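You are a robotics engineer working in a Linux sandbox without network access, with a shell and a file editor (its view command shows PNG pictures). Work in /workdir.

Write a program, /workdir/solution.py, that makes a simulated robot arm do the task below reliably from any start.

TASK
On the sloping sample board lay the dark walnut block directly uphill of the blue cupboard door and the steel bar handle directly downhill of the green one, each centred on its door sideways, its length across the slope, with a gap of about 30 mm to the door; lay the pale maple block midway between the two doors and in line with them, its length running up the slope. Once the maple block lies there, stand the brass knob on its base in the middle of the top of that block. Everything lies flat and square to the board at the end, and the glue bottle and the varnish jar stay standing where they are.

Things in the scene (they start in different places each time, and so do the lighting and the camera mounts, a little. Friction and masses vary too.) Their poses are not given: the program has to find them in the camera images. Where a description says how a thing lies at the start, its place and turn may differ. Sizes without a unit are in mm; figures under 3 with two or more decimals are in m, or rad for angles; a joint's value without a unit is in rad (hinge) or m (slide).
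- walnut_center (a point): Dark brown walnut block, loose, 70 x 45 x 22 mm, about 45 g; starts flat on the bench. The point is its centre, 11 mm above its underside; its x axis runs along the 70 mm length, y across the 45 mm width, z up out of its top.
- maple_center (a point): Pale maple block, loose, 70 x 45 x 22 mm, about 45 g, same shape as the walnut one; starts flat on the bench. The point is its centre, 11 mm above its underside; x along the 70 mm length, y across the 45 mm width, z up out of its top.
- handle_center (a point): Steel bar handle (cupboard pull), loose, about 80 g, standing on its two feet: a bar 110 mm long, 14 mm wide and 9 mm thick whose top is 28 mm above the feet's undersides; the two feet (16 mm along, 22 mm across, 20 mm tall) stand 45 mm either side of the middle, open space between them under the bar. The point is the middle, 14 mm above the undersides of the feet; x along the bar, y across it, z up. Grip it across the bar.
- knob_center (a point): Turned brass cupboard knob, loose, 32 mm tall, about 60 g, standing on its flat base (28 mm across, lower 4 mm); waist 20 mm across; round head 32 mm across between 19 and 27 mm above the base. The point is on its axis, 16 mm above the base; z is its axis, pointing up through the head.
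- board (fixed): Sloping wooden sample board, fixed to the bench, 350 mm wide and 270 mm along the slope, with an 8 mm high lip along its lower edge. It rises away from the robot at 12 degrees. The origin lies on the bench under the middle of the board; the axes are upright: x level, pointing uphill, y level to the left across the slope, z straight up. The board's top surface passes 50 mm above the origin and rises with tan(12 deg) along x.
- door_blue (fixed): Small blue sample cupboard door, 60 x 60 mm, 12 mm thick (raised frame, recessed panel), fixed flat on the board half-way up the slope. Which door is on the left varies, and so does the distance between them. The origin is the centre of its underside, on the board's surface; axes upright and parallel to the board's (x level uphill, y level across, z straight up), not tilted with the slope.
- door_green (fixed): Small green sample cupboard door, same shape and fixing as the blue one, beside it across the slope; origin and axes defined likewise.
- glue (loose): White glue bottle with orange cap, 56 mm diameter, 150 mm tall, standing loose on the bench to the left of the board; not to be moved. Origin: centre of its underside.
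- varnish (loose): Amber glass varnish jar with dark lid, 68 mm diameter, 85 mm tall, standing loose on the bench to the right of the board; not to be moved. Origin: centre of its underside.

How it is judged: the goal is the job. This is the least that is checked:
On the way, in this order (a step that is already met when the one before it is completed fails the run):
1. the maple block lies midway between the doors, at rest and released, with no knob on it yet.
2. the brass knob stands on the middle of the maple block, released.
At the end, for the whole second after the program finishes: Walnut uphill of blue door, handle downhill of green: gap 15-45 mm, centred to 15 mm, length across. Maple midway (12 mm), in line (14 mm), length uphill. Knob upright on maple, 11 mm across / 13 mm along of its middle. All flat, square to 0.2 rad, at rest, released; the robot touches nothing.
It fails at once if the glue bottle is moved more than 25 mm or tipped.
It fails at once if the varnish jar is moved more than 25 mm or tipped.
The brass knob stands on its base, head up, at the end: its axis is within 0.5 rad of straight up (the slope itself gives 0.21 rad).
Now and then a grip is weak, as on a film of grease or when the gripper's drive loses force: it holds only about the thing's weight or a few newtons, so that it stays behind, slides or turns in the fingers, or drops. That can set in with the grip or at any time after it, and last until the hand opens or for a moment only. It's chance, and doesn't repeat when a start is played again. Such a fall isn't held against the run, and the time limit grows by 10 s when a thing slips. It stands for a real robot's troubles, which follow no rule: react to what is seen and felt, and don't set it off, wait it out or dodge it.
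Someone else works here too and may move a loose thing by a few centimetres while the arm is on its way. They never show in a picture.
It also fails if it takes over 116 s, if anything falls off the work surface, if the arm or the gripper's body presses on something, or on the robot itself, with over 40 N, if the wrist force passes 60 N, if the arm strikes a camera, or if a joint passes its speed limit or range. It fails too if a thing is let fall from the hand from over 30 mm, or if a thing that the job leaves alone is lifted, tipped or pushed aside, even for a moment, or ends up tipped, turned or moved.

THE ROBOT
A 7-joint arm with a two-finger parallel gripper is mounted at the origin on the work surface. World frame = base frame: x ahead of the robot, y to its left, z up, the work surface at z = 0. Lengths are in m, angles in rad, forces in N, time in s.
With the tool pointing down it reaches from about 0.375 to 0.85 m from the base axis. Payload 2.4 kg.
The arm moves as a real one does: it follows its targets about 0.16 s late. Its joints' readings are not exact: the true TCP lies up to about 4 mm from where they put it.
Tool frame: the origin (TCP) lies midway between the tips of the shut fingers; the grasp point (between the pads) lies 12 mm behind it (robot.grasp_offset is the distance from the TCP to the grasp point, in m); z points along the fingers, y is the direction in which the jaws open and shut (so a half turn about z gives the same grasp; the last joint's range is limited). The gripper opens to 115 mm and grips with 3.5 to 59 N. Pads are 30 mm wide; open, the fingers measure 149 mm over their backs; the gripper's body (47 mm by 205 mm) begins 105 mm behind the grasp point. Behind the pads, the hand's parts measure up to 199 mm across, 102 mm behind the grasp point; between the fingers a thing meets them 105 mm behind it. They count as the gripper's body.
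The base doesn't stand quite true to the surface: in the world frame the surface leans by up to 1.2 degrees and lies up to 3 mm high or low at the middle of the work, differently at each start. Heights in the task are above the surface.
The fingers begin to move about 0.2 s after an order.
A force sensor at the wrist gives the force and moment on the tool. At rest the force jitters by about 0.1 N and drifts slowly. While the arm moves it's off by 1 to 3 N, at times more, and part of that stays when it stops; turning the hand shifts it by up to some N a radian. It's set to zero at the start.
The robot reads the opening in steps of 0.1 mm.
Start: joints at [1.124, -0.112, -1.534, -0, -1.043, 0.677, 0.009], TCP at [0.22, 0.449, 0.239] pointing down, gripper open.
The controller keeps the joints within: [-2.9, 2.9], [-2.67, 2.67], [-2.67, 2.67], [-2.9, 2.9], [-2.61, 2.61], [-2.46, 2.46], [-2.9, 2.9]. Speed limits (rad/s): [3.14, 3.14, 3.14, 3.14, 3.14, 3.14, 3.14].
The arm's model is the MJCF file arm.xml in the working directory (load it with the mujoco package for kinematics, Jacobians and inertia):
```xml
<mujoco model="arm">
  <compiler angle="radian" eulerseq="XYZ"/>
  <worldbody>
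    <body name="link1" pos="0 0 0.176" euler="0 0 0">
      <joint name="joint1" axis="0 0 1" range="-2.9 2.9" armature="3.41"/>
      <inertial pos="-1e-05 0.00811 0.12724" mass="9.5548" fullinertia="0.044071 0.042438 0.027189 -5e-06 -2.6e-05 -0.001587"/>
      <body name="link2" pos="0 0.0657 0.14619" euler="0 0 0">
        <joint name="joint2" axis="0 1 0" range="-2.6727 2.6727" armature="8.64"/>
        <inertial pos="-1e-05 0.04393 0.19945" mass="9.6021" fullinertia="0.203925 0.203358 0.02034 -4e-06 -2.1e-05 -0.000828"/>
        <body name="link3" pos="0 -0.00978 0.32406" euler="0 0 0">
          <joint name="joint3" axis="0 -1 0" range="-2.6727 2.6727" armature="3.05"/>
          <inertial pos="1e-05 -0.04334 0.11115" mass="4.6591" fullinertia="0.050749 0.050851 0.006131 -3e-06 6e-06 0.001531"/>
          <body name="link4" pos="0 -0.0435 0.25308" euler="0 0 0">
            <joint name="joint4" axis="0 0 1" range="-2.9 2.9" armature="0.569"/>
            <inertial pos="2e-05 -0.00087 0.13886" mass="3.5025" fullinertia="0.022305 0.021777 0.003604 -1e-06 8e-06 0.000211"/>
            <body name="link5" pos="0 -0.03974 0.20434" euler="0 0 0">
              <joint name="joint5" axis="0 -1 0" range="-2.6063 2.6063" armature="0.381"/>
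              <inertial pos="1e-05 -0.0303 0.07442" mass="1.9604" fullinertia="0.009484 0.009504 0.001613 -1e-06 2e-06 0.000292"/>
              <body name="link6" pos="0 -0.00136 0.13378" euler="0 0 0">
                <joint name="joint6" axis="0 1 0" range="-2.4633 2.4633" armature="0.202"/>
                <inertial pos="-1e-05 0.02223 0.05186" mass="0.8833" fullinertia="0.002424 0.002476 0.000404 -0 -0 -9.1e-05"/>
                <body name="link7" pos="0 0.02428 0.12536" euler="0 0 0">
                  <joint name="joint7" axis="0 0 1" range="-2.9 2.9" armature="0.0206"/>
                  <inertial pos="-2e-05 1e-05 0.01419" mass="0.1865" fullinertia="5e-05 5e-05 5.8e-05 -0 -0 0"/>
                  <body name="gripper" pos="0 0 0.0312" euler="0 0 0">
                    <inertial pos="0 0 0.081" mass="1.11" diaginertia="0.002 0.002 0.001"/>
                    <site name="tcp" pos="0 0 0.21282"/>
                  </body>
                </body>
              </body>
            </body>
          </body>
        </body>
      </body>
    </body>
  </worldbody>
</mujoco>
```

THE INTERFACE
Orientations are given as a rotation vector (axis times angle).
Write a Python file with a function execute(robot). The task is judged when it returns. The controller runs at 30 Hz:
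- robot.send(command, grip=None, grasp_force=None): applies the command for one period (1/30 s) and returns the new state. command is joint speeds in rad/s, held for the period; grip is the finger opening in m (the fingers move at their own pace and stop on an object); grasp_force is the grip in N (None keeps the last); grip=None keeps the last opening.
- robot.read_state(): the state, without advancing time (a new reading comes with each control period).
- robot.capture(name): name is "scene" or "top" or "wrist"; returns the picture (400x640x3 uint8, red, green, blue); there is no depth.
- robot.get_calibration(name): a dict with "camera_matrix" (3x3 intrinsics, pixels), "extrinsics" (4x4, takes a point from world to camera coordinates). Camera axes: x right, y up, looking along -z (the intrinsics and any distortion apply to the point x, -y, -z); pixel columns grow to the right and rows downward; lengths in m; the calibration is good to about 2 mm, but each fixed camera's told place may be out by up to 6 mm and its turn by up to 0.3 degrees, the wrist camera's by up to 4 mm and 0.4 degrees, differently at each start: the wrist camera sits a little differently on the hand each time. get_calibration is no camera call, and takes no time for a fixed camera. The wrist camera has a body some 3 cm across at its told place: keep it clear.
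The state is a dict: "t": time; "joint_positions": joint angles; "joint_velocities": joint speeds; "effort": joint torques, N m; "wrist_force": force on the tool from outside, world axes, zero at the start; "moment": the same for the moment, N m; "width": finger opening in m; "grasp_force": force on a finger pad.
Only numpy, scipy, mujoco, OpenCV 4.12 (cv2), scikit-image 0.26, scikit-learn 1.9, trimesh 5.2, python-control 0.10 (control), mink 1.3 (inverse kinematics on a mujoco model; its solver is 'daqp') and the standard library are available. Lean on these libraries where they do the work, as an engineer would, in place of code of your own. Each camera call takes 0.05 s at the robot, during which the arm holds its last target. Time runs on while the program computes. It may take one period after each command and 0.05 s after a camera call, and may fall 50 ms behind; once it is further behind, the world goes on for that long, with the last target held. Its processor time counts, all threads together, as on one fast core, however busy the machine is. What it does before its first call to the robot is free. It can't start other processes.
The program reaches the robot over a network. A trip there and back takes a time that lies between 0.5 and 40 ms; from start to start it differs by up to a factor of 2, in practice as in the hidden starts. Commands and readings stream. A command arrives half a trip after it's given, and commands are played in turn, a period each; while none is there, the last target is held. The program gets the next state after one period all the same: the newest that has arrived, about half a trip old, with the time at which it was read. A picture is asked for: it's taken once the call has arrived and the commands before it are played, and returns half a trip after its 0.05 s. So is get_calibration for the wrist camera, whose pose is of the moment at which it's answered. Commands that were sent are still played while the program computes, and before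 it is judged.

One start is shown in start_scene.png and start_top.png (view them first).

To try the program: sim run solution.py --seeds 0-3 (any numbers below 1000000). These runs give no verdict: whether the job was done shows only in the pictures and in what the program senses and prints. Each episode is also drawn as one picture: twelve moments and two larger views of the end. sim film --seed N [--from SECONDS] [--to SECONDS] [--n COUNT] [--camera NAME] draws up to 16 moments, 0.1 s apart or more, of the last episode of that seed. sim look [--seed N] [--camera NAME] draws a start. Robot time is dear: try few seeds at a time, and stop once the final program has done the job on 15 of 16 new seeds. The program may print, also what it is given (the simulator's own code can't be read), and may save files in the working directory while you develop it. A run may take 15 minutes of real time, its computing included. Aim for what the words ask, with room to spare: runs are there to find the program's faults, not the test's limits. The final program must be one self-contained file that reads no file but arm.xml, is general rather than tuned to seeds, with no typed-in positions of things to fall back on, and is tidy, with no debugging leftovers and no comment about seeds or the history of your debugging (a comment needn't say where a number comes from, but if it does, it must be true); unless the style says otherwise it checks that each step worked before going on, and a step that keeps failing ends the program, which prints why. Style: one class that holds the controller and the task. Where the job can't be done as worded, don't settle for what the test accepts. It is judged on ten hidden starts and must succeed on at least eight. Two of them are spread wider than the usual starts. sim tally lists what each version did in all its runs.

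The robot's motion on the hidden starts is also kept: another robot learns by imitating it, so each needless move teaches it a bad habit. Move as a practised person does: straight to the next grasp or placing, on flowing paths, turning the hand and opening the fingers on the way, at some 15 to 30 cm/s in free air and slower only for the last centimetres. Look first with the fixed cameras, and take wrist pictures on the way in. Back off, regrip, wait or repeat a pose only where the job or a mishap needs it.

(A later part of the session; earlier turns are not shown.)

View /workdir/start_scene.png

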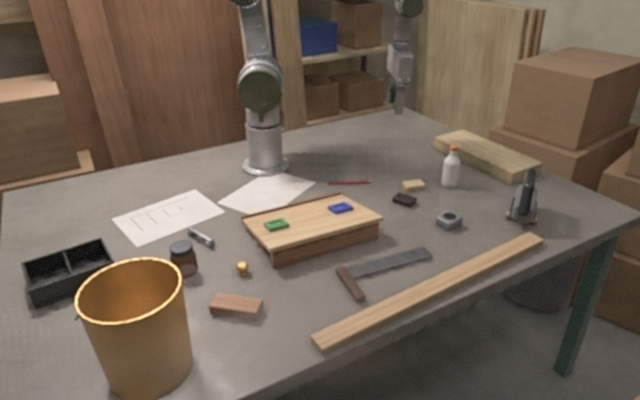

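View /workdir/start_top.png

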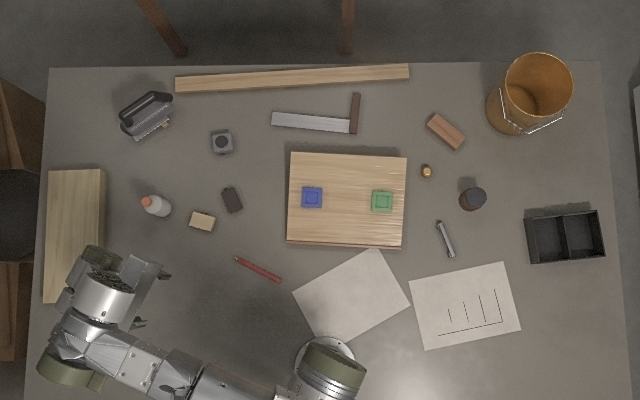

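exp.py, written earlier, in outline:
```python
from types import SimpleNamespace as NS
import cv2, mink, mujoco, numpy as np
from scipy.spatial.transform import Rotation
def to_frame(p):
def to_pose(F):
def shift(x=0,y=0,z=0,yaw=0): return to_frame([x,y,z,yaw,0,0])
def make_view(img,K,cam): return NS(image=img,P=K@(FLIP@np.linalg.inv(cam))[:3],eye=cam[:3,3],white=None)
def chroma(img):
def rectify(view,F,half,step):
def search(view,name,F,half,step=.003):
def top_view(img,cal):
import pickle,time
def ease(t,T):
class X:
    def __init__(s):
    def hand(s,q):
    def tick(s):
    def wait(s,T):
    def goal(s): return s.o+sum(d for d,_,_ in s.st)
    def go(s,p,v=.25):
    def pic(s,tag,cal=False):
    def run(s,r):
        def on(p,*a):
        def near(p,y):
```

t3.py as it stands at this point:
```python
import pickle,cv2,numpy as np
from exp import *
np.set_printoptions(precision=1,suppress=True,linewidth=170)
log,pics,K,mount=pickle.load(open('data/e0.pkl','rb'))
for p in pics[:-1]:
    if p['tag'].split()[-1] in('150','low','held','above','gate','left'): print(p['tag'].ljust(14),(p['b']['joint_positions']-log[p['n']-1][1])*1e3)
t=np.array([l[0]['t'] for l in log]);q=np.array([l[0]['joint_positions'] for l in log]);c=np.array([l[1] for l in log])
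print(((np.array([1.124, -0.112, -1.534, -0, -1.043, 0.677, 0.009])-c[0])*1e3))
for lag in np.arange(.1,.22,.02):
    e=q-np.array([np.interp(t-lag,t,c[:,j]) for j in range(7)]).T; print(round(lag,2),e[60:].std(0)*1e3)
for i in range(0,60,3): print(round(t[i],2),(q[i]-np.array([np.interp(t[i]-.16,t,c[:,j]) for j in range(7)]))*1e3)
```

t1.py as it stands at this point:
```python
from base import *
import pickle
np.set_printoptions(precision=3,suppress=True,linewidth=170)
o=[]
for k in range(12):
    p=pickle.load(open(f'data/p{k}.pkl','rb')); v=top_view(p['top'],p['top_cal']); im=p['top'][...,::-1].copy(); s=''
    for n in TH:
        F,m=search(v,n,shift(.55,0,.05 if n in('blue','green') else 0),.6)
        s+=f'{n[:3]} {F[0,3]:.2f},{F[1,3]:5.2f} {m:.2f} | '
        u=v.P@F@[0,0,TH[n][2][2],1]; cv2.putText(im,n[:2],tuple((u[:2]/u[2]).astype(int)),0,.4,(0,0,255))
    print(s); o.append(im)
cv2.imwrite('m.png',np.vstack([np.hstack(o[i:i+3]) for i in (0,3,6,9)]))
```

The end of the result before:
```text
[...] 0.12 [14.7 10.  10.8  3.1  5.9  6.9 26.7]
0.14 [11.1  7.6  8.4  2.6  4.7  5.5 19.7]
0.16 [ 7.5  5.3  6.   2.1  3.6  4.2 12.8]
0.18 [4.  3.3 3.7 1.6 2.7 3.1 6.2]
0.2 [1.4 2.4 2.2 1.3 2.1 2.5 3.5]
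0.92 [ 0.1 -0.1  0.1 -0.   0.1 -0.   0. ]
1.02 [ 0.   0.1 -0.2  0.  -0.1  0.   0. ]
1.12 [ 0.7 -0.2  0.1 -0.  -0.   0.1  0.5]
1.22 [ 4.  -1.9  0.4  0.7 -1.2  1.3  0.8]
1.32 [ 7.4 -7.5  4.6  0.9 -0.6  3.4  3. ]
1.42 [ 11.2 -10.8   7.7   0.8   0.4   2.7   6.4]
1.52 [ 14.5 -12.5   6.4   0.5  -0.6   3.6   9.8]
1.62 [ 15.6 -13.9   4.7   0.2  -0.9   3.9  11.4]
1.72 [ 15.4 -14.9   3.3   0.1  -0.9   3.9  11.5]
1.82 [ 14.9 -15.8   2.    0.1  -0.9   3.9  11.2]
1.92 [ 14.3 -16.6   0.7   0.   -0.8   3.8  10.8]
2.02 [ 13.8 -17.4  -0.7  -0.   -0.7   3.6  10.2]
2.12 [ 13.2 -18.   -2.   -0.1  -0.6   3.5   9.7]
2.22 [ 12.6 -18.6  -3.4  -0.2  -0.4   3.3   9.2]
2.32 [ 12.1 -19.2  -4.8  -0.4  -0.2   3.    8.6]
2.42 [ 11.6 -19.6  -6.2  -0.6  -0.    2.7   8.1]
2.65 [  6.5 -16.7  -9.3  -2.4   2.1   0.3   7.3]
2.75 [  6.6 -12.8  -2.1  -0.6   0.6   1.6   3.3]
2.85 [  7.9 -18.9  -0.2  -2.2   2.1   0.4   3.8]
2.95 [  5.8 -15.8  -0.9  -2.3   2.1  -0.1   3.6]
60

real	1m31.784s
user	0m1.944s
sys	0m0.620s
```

```bash
cd /workdir; cat > t4.py <<'E'
import pickle,cv2,numpy as np
from exp import *
np.set_printoptions(precision=4,suppress=True,linewidth=170)
log,pics,K,mount=pickle.load(open('data/e0.pkl','rb'))
print(mount)
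p=pickle.load(open('data/p2.pkl','rb'))
def z(im,x0,y0,w,h,s):
    o=cv2.resize(im[y0:y0+h,x0:x0+w,::-1],None,fx=s,fy=s,interpolation=cv2.INTER_CUBIC)
    o=(255*(o/255.)**.7).astype(np.uint8)
    for x in range((x0+9)//10*10,x0+w,20): cv2.putText(o,str(x),(int((x-x0+.5)*s),12),0,.4,(0,0,255)); o[:20,int((x-x0+.5)*s)]=(0,0,255)
    for y in range((y0+9)//10*10,y0+h,20): cv2.putText(o,str(y),(0,int((y-y0+.5)*s)),0,.4,(0,0,255)); o[int((y-y0+.5)*s),:20]=(0,0,255)
    return o
g=lambda t:[p for p in pics if p['tag']==t][0]['im']
a=np.hstack([z(p['wrist'],50,215,150,160,6),z(p['wrist'],380,215,150,160,6)])
b=np.hstack([z(g('knob above'),240,210,100,110,6),z(g('knob 60'),240,180,100,110,6),z(g('handle above'),240,130,100,110,6)])
cv2.imwrite('m.png',np.vstack([a,b]))
v=make_view(None,K,mount)
for P in [(-.015,.0576,0),(.015,.0576,0),(-.015,-.0576,0),(.015,-.0576,0),(-.015,.0576,.05),(.015,.0576,.05),(-.015,-.0576,.05),(.015,-.0576,.05)]:
    u=v.P@np.r_[P,1]; print(P,u[:2]/u[2])
L=[cv2.imread(f'looks/t{s}.png')[60:310,100:560] for s in range(100,160)]
for j in range(3): cv2.imwrite(f'm{j}.png',np.vstack([np.hstack(L[j*20+i:j*20+i+4]) for i in range(0,20,4)]))
E
python t4.py
```

View /workdir/m.png

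View /workdir/m0.png

```text
[[-0.0001 -0.973  -0.2308 -0.0709]
 [ 1.     -0.0006  0.002   0.019 ]
 [-0.002  -0.2308  0.973   0.1937]
 [ 0.      0.      0.      1.    ]]
(-0.015, 0.0576, 0) [407.2109 219.6236]
(0.015, 0.0576, 0) [404.5175 277.4341]
(-0.015, -0.0576, 0) [168.659  219.4679]
(0.015, -0.0576, 0) [173.8936 277.221 ]
(-0.015, 0.0576, 0.05) [432.6914 257.5632]
(0.015, 0.0576, 0.05) [428.071  331.3523]
(-0.015, -0.0576, 0.05) [118.1859 257.302 ]
(0.015, -0.0576, 0.05) [127.2014 330.9982]
```

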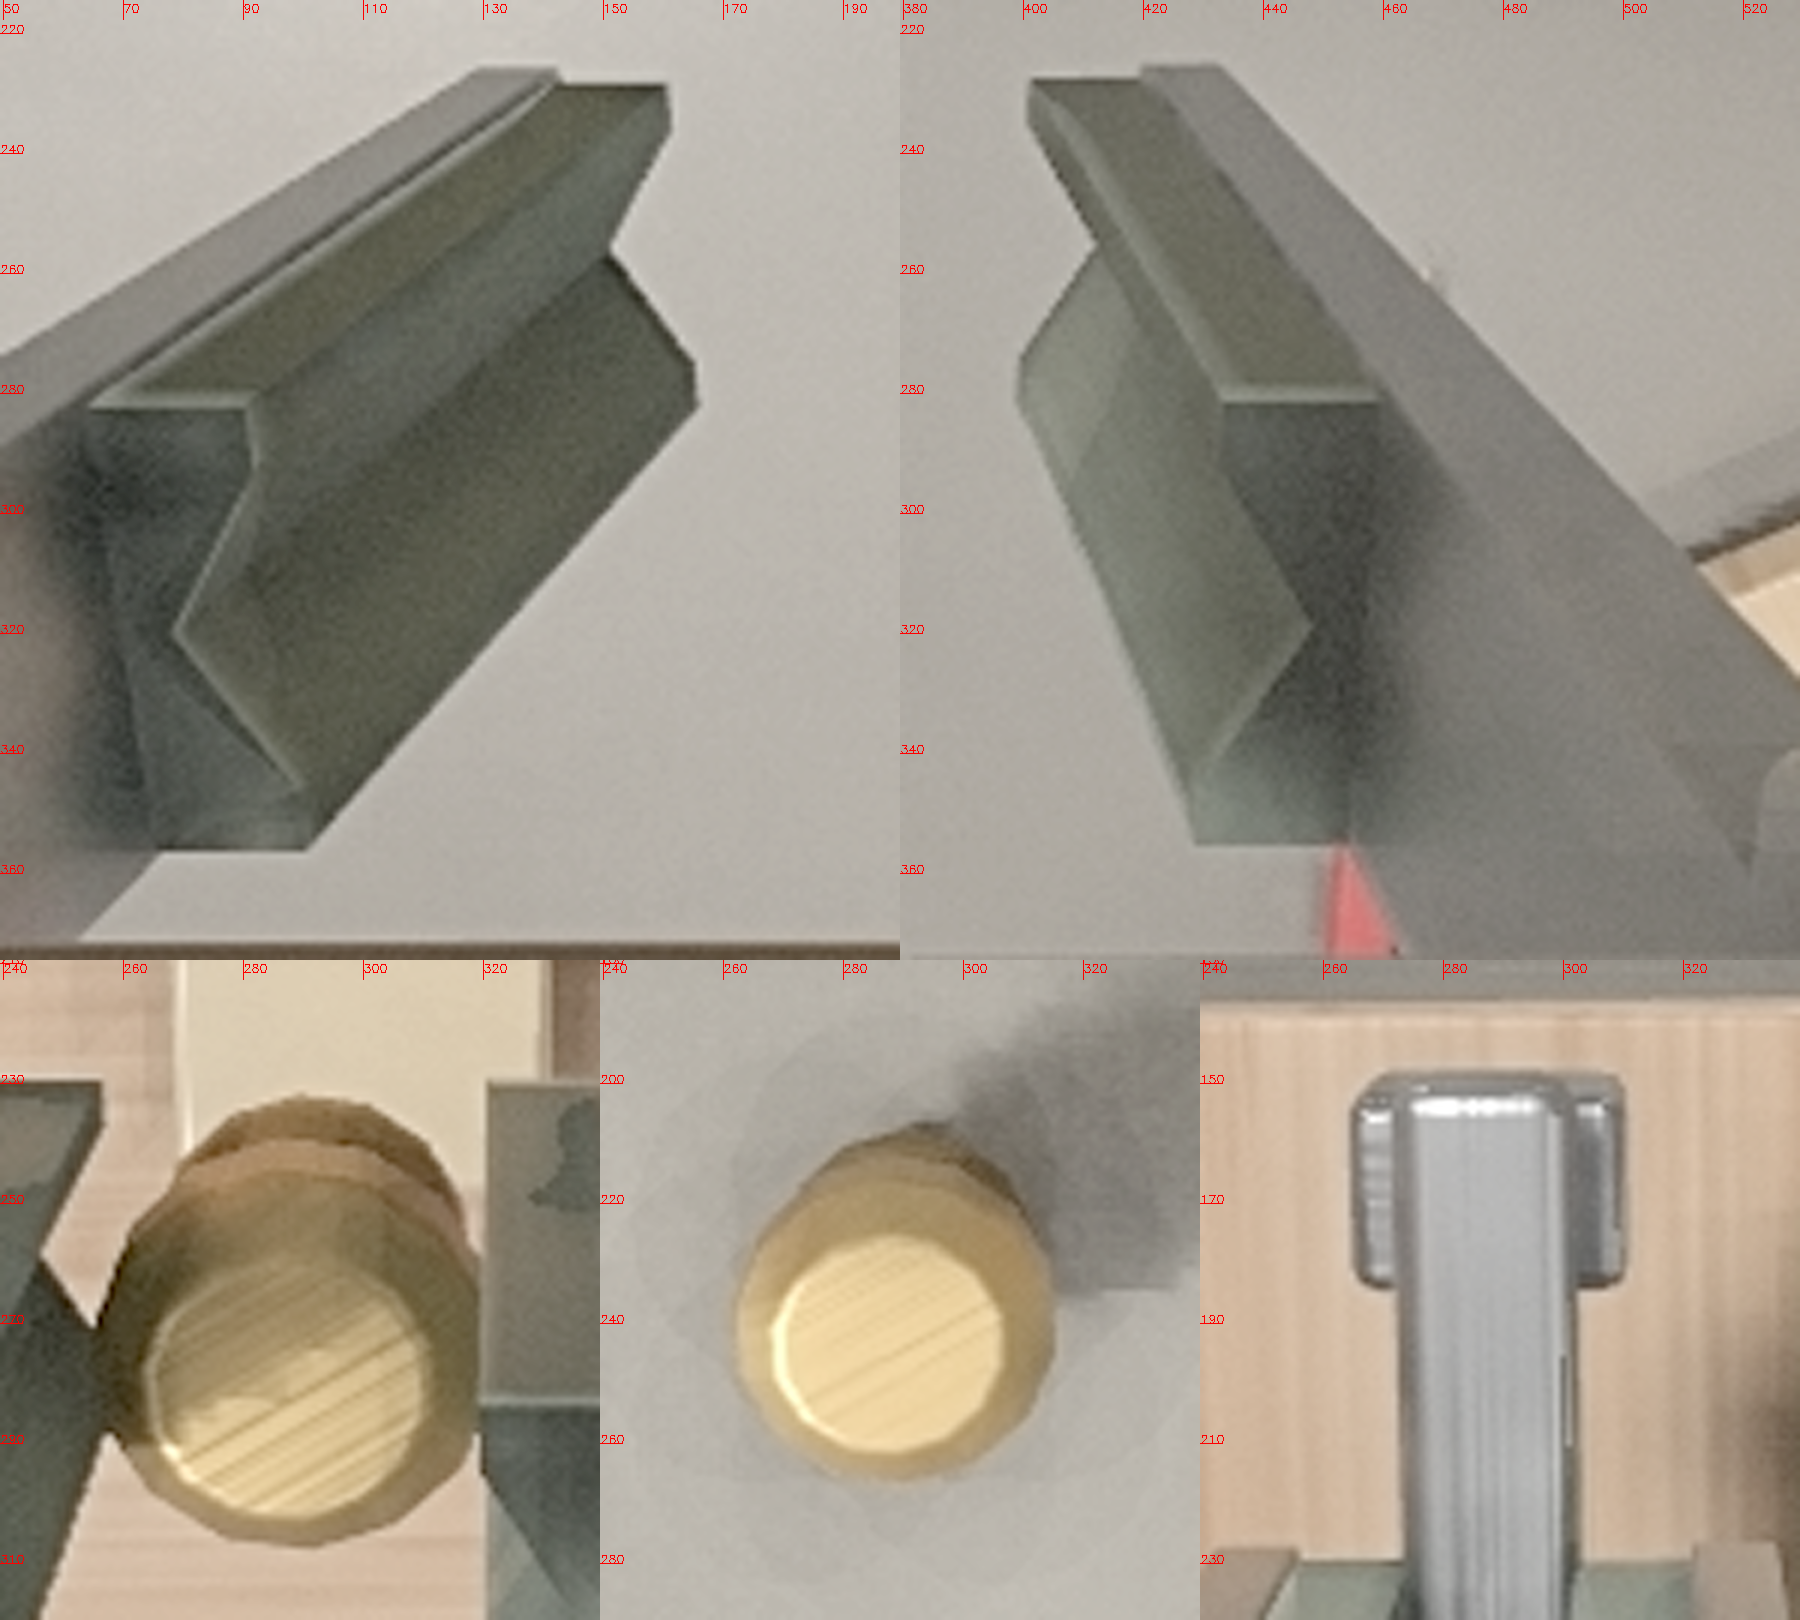

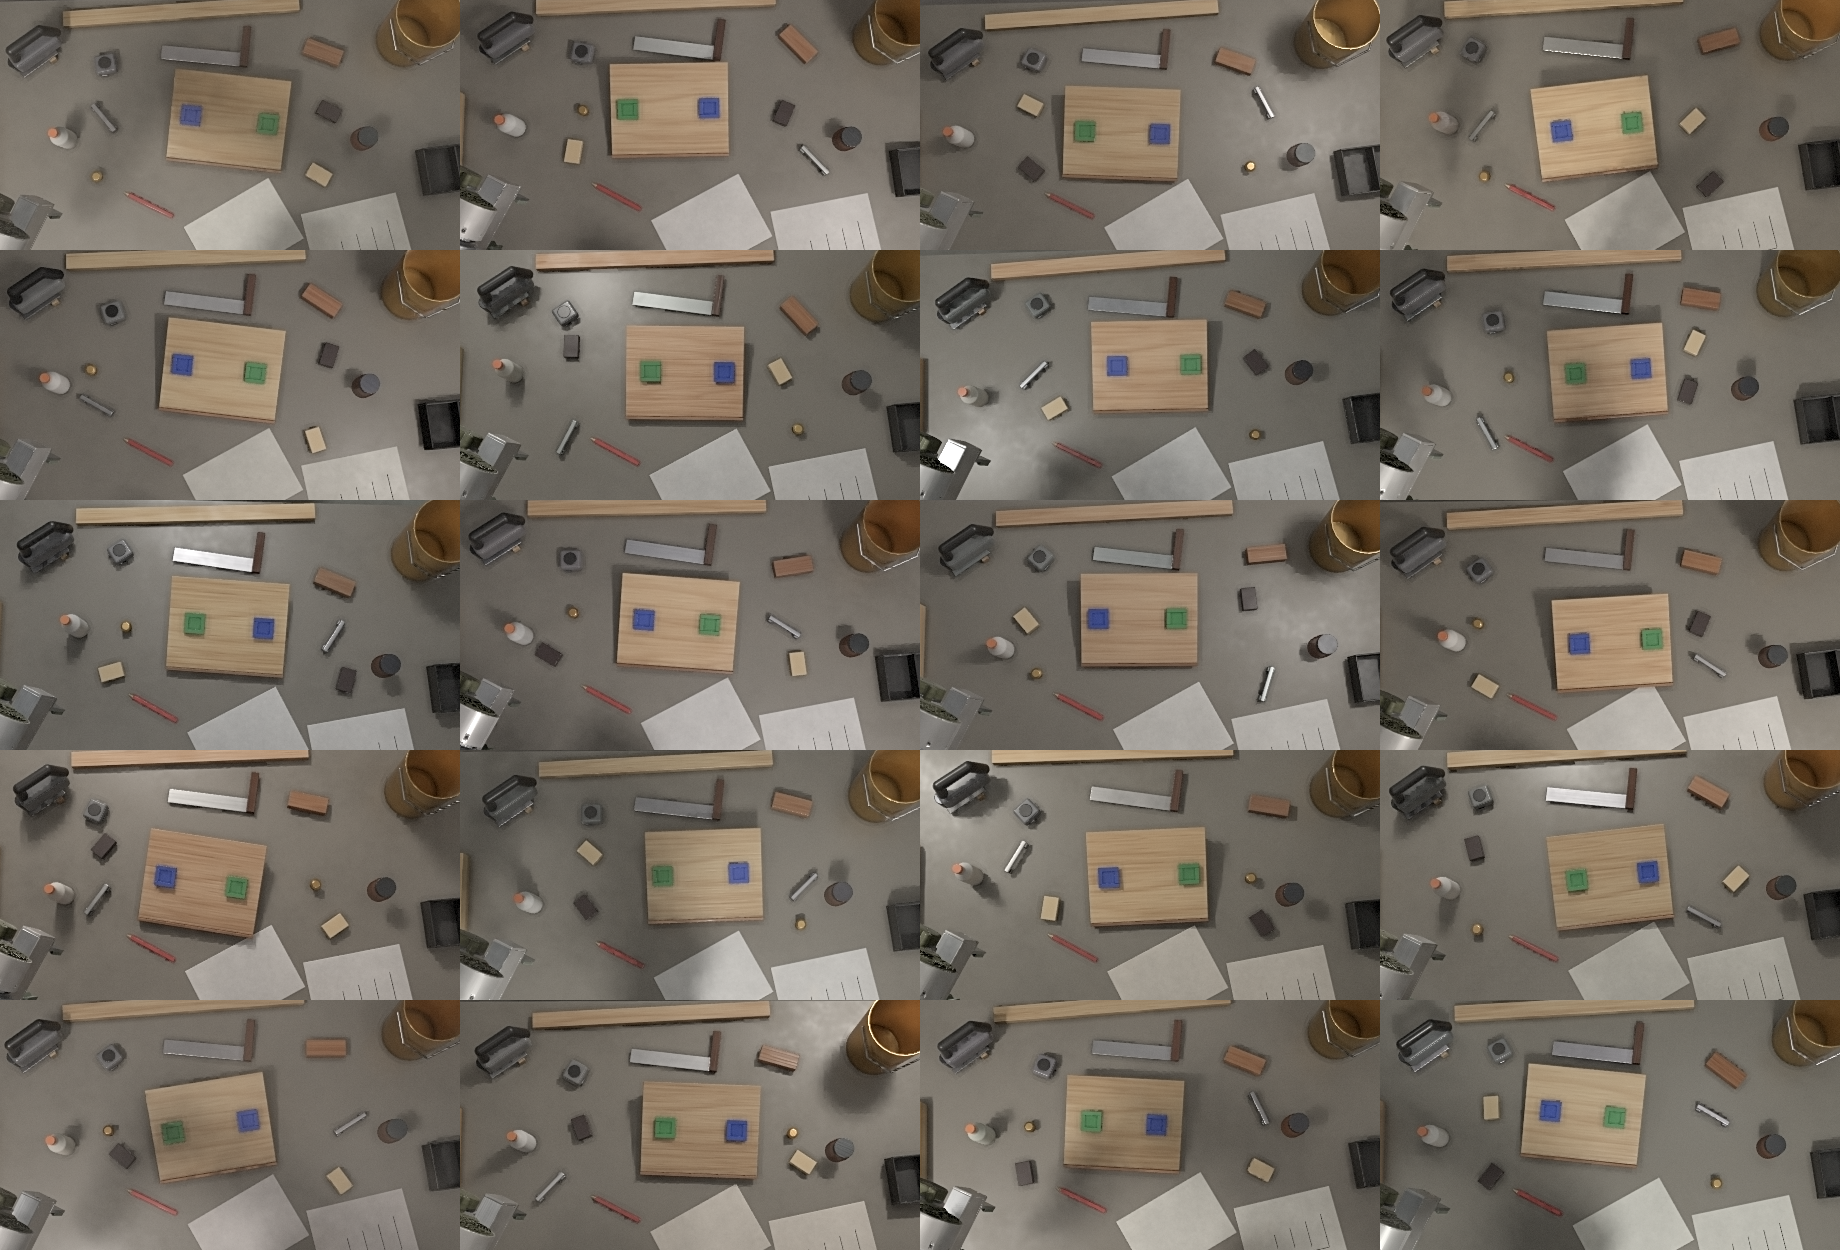

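```bash
cd /workdir; cat > vis.py <<'E'
from types import SimpleNamespace

import cv2
import mink
import mujoco
import numpy as np
from scipy.spatial import ConvexHull, cKDTree

cv2.setNumThreads(1)

PERIOD = 1 / 30
SLOPE = np.radians(12)
FLIP = np.diag([1.0, -1.0, -1.0, 1.0])


# ---------------------------------------------------------------- geometry

def frame(x=0.0, y=0.0, z=0.0, yaw=0.0, lean_x=0.0, lean_y=0.0):
    """4x4 frame: turned by yaw about z, then leaned about a level axis."""
    c, s = np.cos(yaw), np.sin(yaw)
    out = np.eye(4)
    out[:3, :3] = cv2.Rodrigues(np.array([lean_x, lean_y, 0.0]))[0] @ [[c, -s, 0], [s, c, 0], [0, 0, 1]]
    out[:3, 3] = x, y, z
    return out


def pose_of(f, near_yaw=0.0):
    """The six arguments of frame() that give f, with the yaw nearest near_yaw."""
    sine = np.hypot(f[0, 2], f[1, 2])
    lean = np.array([-f[1, 2], f[0, 2], 0.0]) * np.arctan2(sine, f[2, 2]) / max(sine, 1e-9)
    level = cv2.Rodrigues(-lean)[0] @ f[:3, :3]
    yaw = near_yaw + (np.arctan2(level[1, 0], level[0, 0]) - near_yaw + np.pi) % (2 * np.pi) - np.pi
    return np.r_[f[:3, 3], yaw, lean[:2]]


def twist(step):
    """4x4 frame from a shift and a rotation vector."""
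    out = np.eye(4)
    out[:3, :3] = cv2.Rodrigues(np.array(step[3:], float))[0]
    out[:3, 3] = step[:3]
    return out


def apply(f, points):
    return np.asarray(points) @ f[:3, :3].T + f[:3, 3]


def rectangle(length, width, z, x=0.0, y=0.0):
    return np.array([[x + i * length / 2, y + j * width / 2, z] for i, j in ((1, 1), (-1, 1), (-1, -1), (1, -1))])


def ring(radius, z, count=16):
    angle = np.arange(count) * 2 * np.pi / count
    return np.c_[radius * np.cos(angle), radius * np.sin(angle), np.full(count, z)]


def sample_lines(lines, spacing):
    """Points along line segments, and the direction of the line at each."""
    points, tangents = [], []
    for a, b in lines:
        a, b = np.array(a), np.array(b)
        length = np.linalg.norm(b - a)
        count = max(1, round(length / spacing))
        points += [a + (b - a) * (i + 0.5) / count for i in range(count)]
        tangents += [(b - a) / length] * count
    return np.array(points), np.array(tangents)


def shape(*solids, spacing=0.004):
    """A body made of convex solids, each given as a stack of outlines, with points along its edges."""
    lines = [pair for solid in solids for loop in solid for pair in zip(loop, np.roll(loop, 1, axis=0))]
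    lines += [pair for solid in solids if len(solid[0]) == 4 for pair in zip(solid[0], solid[-1])]
    points, tangents = sample_lines(lines, spacing)
    hulls = [np.unique(ConvexHull(np.vstack(solid)).equations.round(6), axis=0) for solid in solids]
    return SimpleNamespace(points=points, tangents=tangents, hulls=hulls,
                           corners=np.vstack([loop for solid in solids for loop in solid]))


def box(length, width, bottom, top, x=0.0):
    return [rectangle(length, width, bottom, x), rectangle(length, width, top, x)]


def box_hull(centre, half):
    return np.c_[np.r_[np.eye(3), -np.eye(3)], -np.r_[np.add(half, centre), np.subtract(half, centre)]]


def hidden(points, eye, hulls, margin):
    """Which points have one of the convex hulls, grown by margin, between them and the eye."""
    out = np.zeros(len(points), bool)
    for planes in hulls:
        height = points @ planes[:, :3].T + planes[:, 3] - margin
        rate = (eye - points) @ planes[:, :3].T
        crossing = -height / np.where(rate == 0, 1e-12, rate)
        enter = np.where(rate < 0, crossing, 0).max(1, initial=0)
        leave = np.where(rate >= 0, crossing, 1).min(1, initial=1)
        out |= enter < leave
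    return out

BLOCK = shape(box(0.070, 0.045, 0, 0.022))
HANDLE = shape(box(0.110, 0.014, 0.019, 0.028), box(0.016, 0.022, 0, 0.020, -0.045), box(0.016, 0.022, 0, 0.020, 0.045))
KNOB = shape([ring(0.0138, 0), ring(0.0138, 0.004)], [ring(0.0157, 0.019), ring(0.0157, 0.027), ring(0.0105, 0.032)])
DOOR = shape(box(0.060, 0.060, 0, 0.012))

def hand_boxes(opening):
    boxes = [((0, 0, 0.185), (0.016, 0.103, 0.068))]
    for side in (-1, 1):
        boxes += [((0, side * (opening / 2 + 0.0085), 0.058), (0.015, 0.0085, 0.058)),
                  ((0, side * (opening / 2 + 0.04), 0.11), (0.015, 0.028, 0.008))]
    return boxes

LOG = np.log(np.arange(256, dtype=np.float32) + 6)

def make_view(image, intrinsics, camera, blinds=()):
    """A picture with its projection; blinds are (frame, hulls) pairs that block the sight."""
    return SimpleNamespace(log=cv2.GaussianBlur(cv2.LUT(image, LOG), (3, 3), 0.7), eye=camera[:3, 3],
                           matrix=intrinsics @ (FLIP @ np.linalg.inv(camera))[:3], blinds=list(blinds))


def project(view, points):
    seen = points @ view.matrix[:, :3].T + view.matrix[:, 3]
    return seen[..., :2] / seen[..., 2:]


def in_sight(view, points):
    pixels = project(view, points)
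    out = np.all((pixels > 4) & (pixels < np.array(view.log.shape[1::-1]) - 5), axis=1)
    for where, hulls in view.blinds:
        back = np.linalg.inv(where)
        out &= ~hidden(apply(back, points), apply(back, view.eye), hulls, 0.001)
    return out


def visible_edges(view, body, where):
    facing = ~hidden(body.points, apply(np.linalg.inv(where), view.eye), body.hulls, -0.0003)
    keep = facing & in_sight(view, apply(where, body.points))
    return body.points[keep], body.tangents[keep], keep.sum() / max(facing.sum(), 1)


def edge_profiles(view, points, tangents, reach):
    """Image normals of projected edges, and the contrast at each pixel step along them."""
    pixels = project(view, points)
    along = project(view, points + 1e-3 * tangents) - pixels
    along /= np.linalg.norm(along, axis=1, keepdims=True) + 1e-9
    normals = along[:, ::-1] * [-1, 1]
    grid = (pixels[:, None, None] + np.array([-1.5, 0, 1.5])[:, None, None] * along[:, None, None]
            + np.arange(-reach - 1.5, reach + 2)[:, None] * normals[:, None, None]).astype(np.float32)
    colour = cv2.remap(view.log, grid.reshape(len(points), -1, 2), None, cv2.INTER_LINEAR,
                       borderMode=cv2.BORDER_REPLICATE).reshape(len(points), 3, -1, 3).mean(1)
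    return normals, np.linalg.norm(np.diff(colour, axis=1), axis=2)


def fit(view, body, where, spread, reaches=(6, 4, 3, 2)):
    """Pull a body's edges onto those in the picture.

    spread is how far off `where` may be along and about its own axes. Returns the frame, the
    share of the visible edge points that found an edge, and the share of them that is visible.
    """
    spread = np.maximum(spread, 1e-5)
    moved, support, share = np.zeros(6), 0.0, 0.0
    for reach in reaches:
        points, tangents, share = visible_edges(view, body, where)
        if len(points) < 10:
            return where, 0.0, share
        world = apply(where, points)
        normals, contrast = edge_profiles(view, world, tangents @ where[:3, :3].T, reach)
        left, mid, right = contrast[:, :-2], contrast[:, 1:-1], contrast[:, 2:]
        steps = np.arange(-reach, reach + 1)
        merit = np.sqrt(mid) * (mid >= left) * (mid > right) * np.exp(-0.5 * (steps / reach) ** 2)
        best = np.arange(len(points)), merit.argmax(1)
        bend = np.minimum(left[best] - 2 * mid[best] + right[best], -1e-6)
        offset = steps[best[1]] + np.clip(0.5 * (left[best] - right[best]) / bend, -0.5, 0.5)
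        strength = np.clip(merit[best] ** 2 / 0.04 - 0.4, 0, 1)
        depth = world @ view.matrix[2, :3] + view.matrix[2, 3]
        sideways = np.sum(normals * project(view, world), axis=1)
        slope = (normals @ view.matrix[:2, :3] - np.outer(sideways, view.matrix[2, :3])) / depth[:, None]
        slope = slope @ where[:3, :3]
        jacobian = np.c_[slope, np.cross(points, slope)]
        step = np.zeros(6)
        for scale in (reach, reach / 2, reach / 3, reach / 3):
            weight = 0.15 * strength / (1 + ((offset - jacobian @ step) / scale) ** 2) ** 2
            step = np.linalg.solve(jacobian.T * weight @ jacobian + np.diag(spread ** -2),
                                   jacobian.T @ (weight * offset) - moved / spread ** 2)
        where, moved = where @ twist(step), moved + step
        support = np.mean(strength * (abs(offset - jacobian @ step) < 1.3))
    return where, support, share
E
cat > t5.py <<'E'
from vis import *
import pickle
np.set_printoptions(precision=1,suppress=True,linewidth=170)
log,pics,K,mount=pickle.load(open('data/e0.pkl','rb'))
def pads(w,a=.014,b=.0103,g=.006,th=.009,L=.06,z0=0):
    lines=[]
    for s in(-1,1):
        y=lambda d:s*(w/2+d)
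        ch=[(-a,y(th),z0),(-a,y(0),z0),(-b,y(0),z0),(0,y(g),z0),(b,y(0),z0),(a,y(0),z0),(a,y(0),L),(a,y(th),L)]
        lines+=list(zip(ch,ch[1:]))
    p,t=sample_lines(lines,.002); return SimpleNamespace(points=p,tangents=t,hulls=[])
def draw(im,v,b,F,s=3):
    p,_,_=visible_edges(v,b,F)
    for u in project(v,apply(F,p)): cv2.circle(im,tuple(((u+.5)*s-.5).round().astype(int)),1,(0,0,255),-1)
if __name__=='__main__':
  P=[pickle.load(open(f'data/p{k}.pkl','rb')) for k in range(12)]
  V=[make_view(p['wrist'],K,mount) for p in P]
  def run(pr=0,**k):
    b=pads(.1152,**k); R=[]
    for v in V:
        F,s,_=fit(v,b,np.eye(4),[.003]*3+[.005]*3,(14,10,7,5,3,2,2)); R.append(np.r_[pose_of(F)*1e3,s*100])
        if pr: print(R[-1])
    return np.array(R)
  R=run(1); print(R.mean(0))
  for k,vals in dict(a=(.0135,.014,.0145),L=(.058,.06,.061,.062,.064),g=(.005,.006,.007),b=(.0095,.0103,.011)).items():
    for x in vals: print(k,x,run(**{k:x}).mean(0))
  b=pads(.1152);o=[]
  for i in(0,3,5):
    F=fit(V[i],b,np.eye(4),[.003]*3+[.005]*3,(14,10,7,5,3,2,2))[0]; im=cv2.resize(P[i]['wrist'][...,::-1],None,fx=3,fy=3); draw(im,V[i],b,F); o.append(im[630:1140,:1600])
  cv2.imwrite('m.png',np.vstack(o))
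E
python t5.py
```

View /workdir/m.png

```text
[ 2.6  1.   4.2  0.9 -0.8  0.7 86.2]
[ 3.5  0.2  0.8 -0.7  0.5  0.1 95.7]
[ 2.  -2.8  3.3  0.8 -1.2 -0.1 91.7]
[ 0.7 -0.3  3.1  1.1 -1.8 -0.4 89.8]
[-0.8  0.3  0.9  0.3 -0.6 -0.2 88. ]
[ 1.2 -1.2  2.   1.  -0.6 -0.7 84.6]
[-2.4  0.4  0.5 -0.2 -0.5 -0.6 78.5]
[ 0.5  1.3  6.   0.3 -1.3 -0.5 85.2]
[ 1.  -1.5  2.8 -0.4 -0.4 -0.4 92.3]
[ 0.6  1.1  2.1  0.6 -1.2  0.1 82.7]
[ 2.8 -2.9  0.6  0.9 -1.   0.7 96.3]
[ 2.9  1.2  1.2  0.  -0.1  0.  91. ]
[ 1.2 -0.3  2.3  0.4 -0.8 -0.1 88.5]
a 0.0135 [ 1.6 -0.3  1.7  0.3 -0.7  0.2 86.3]
a 0.014 [ 1.2 -0.3  2.3  0.4 -0.8 -0.1 88.5]
a 0.0145 [ 0.8 -0.2  2.4 -0.2 -0.4 -0.1 83.5]
L 0.058 [ 1.2 -0.3  2.   0.5 -0.8 -0.1 86.8]
L 0.06 [ 1.2 -0.3  2.3  0.4 -0.8 -0.1 88.5]
L 0.061 [ 1.2 -0.3  2.3  0.5 -0.9  0.  92.8]
L 0.062 [ 1.2 -0.3  1.8  0.5 -1.  -0.1 91. ]
L 0.064 [ 1.2 -0.3  1.6  0.3 -0.8 -0.  83.8]
g 0.005 [ 1.2 -0.3  2.8  0.4 -0.8  0.2 87. ]
g 0.006 [ 1.2 -0.3  2.3  0.4 -0.8 -0.1 88.5]
g 0.007 [ 1.2 -0.2  1.7  0.2 -0.6 -0.  83.9]
b 0.0095 [ 1.2 -0.3  2.6  0.5 -0.8  0.  89.3]
b 0.0103 [ 1.2 -0.3  2.3  0.4 -0.8 -0.1 88.5]
b 0.011 [ 1.2 -0.2  2.   0.3 -0.7 -0.1 86.9]
```

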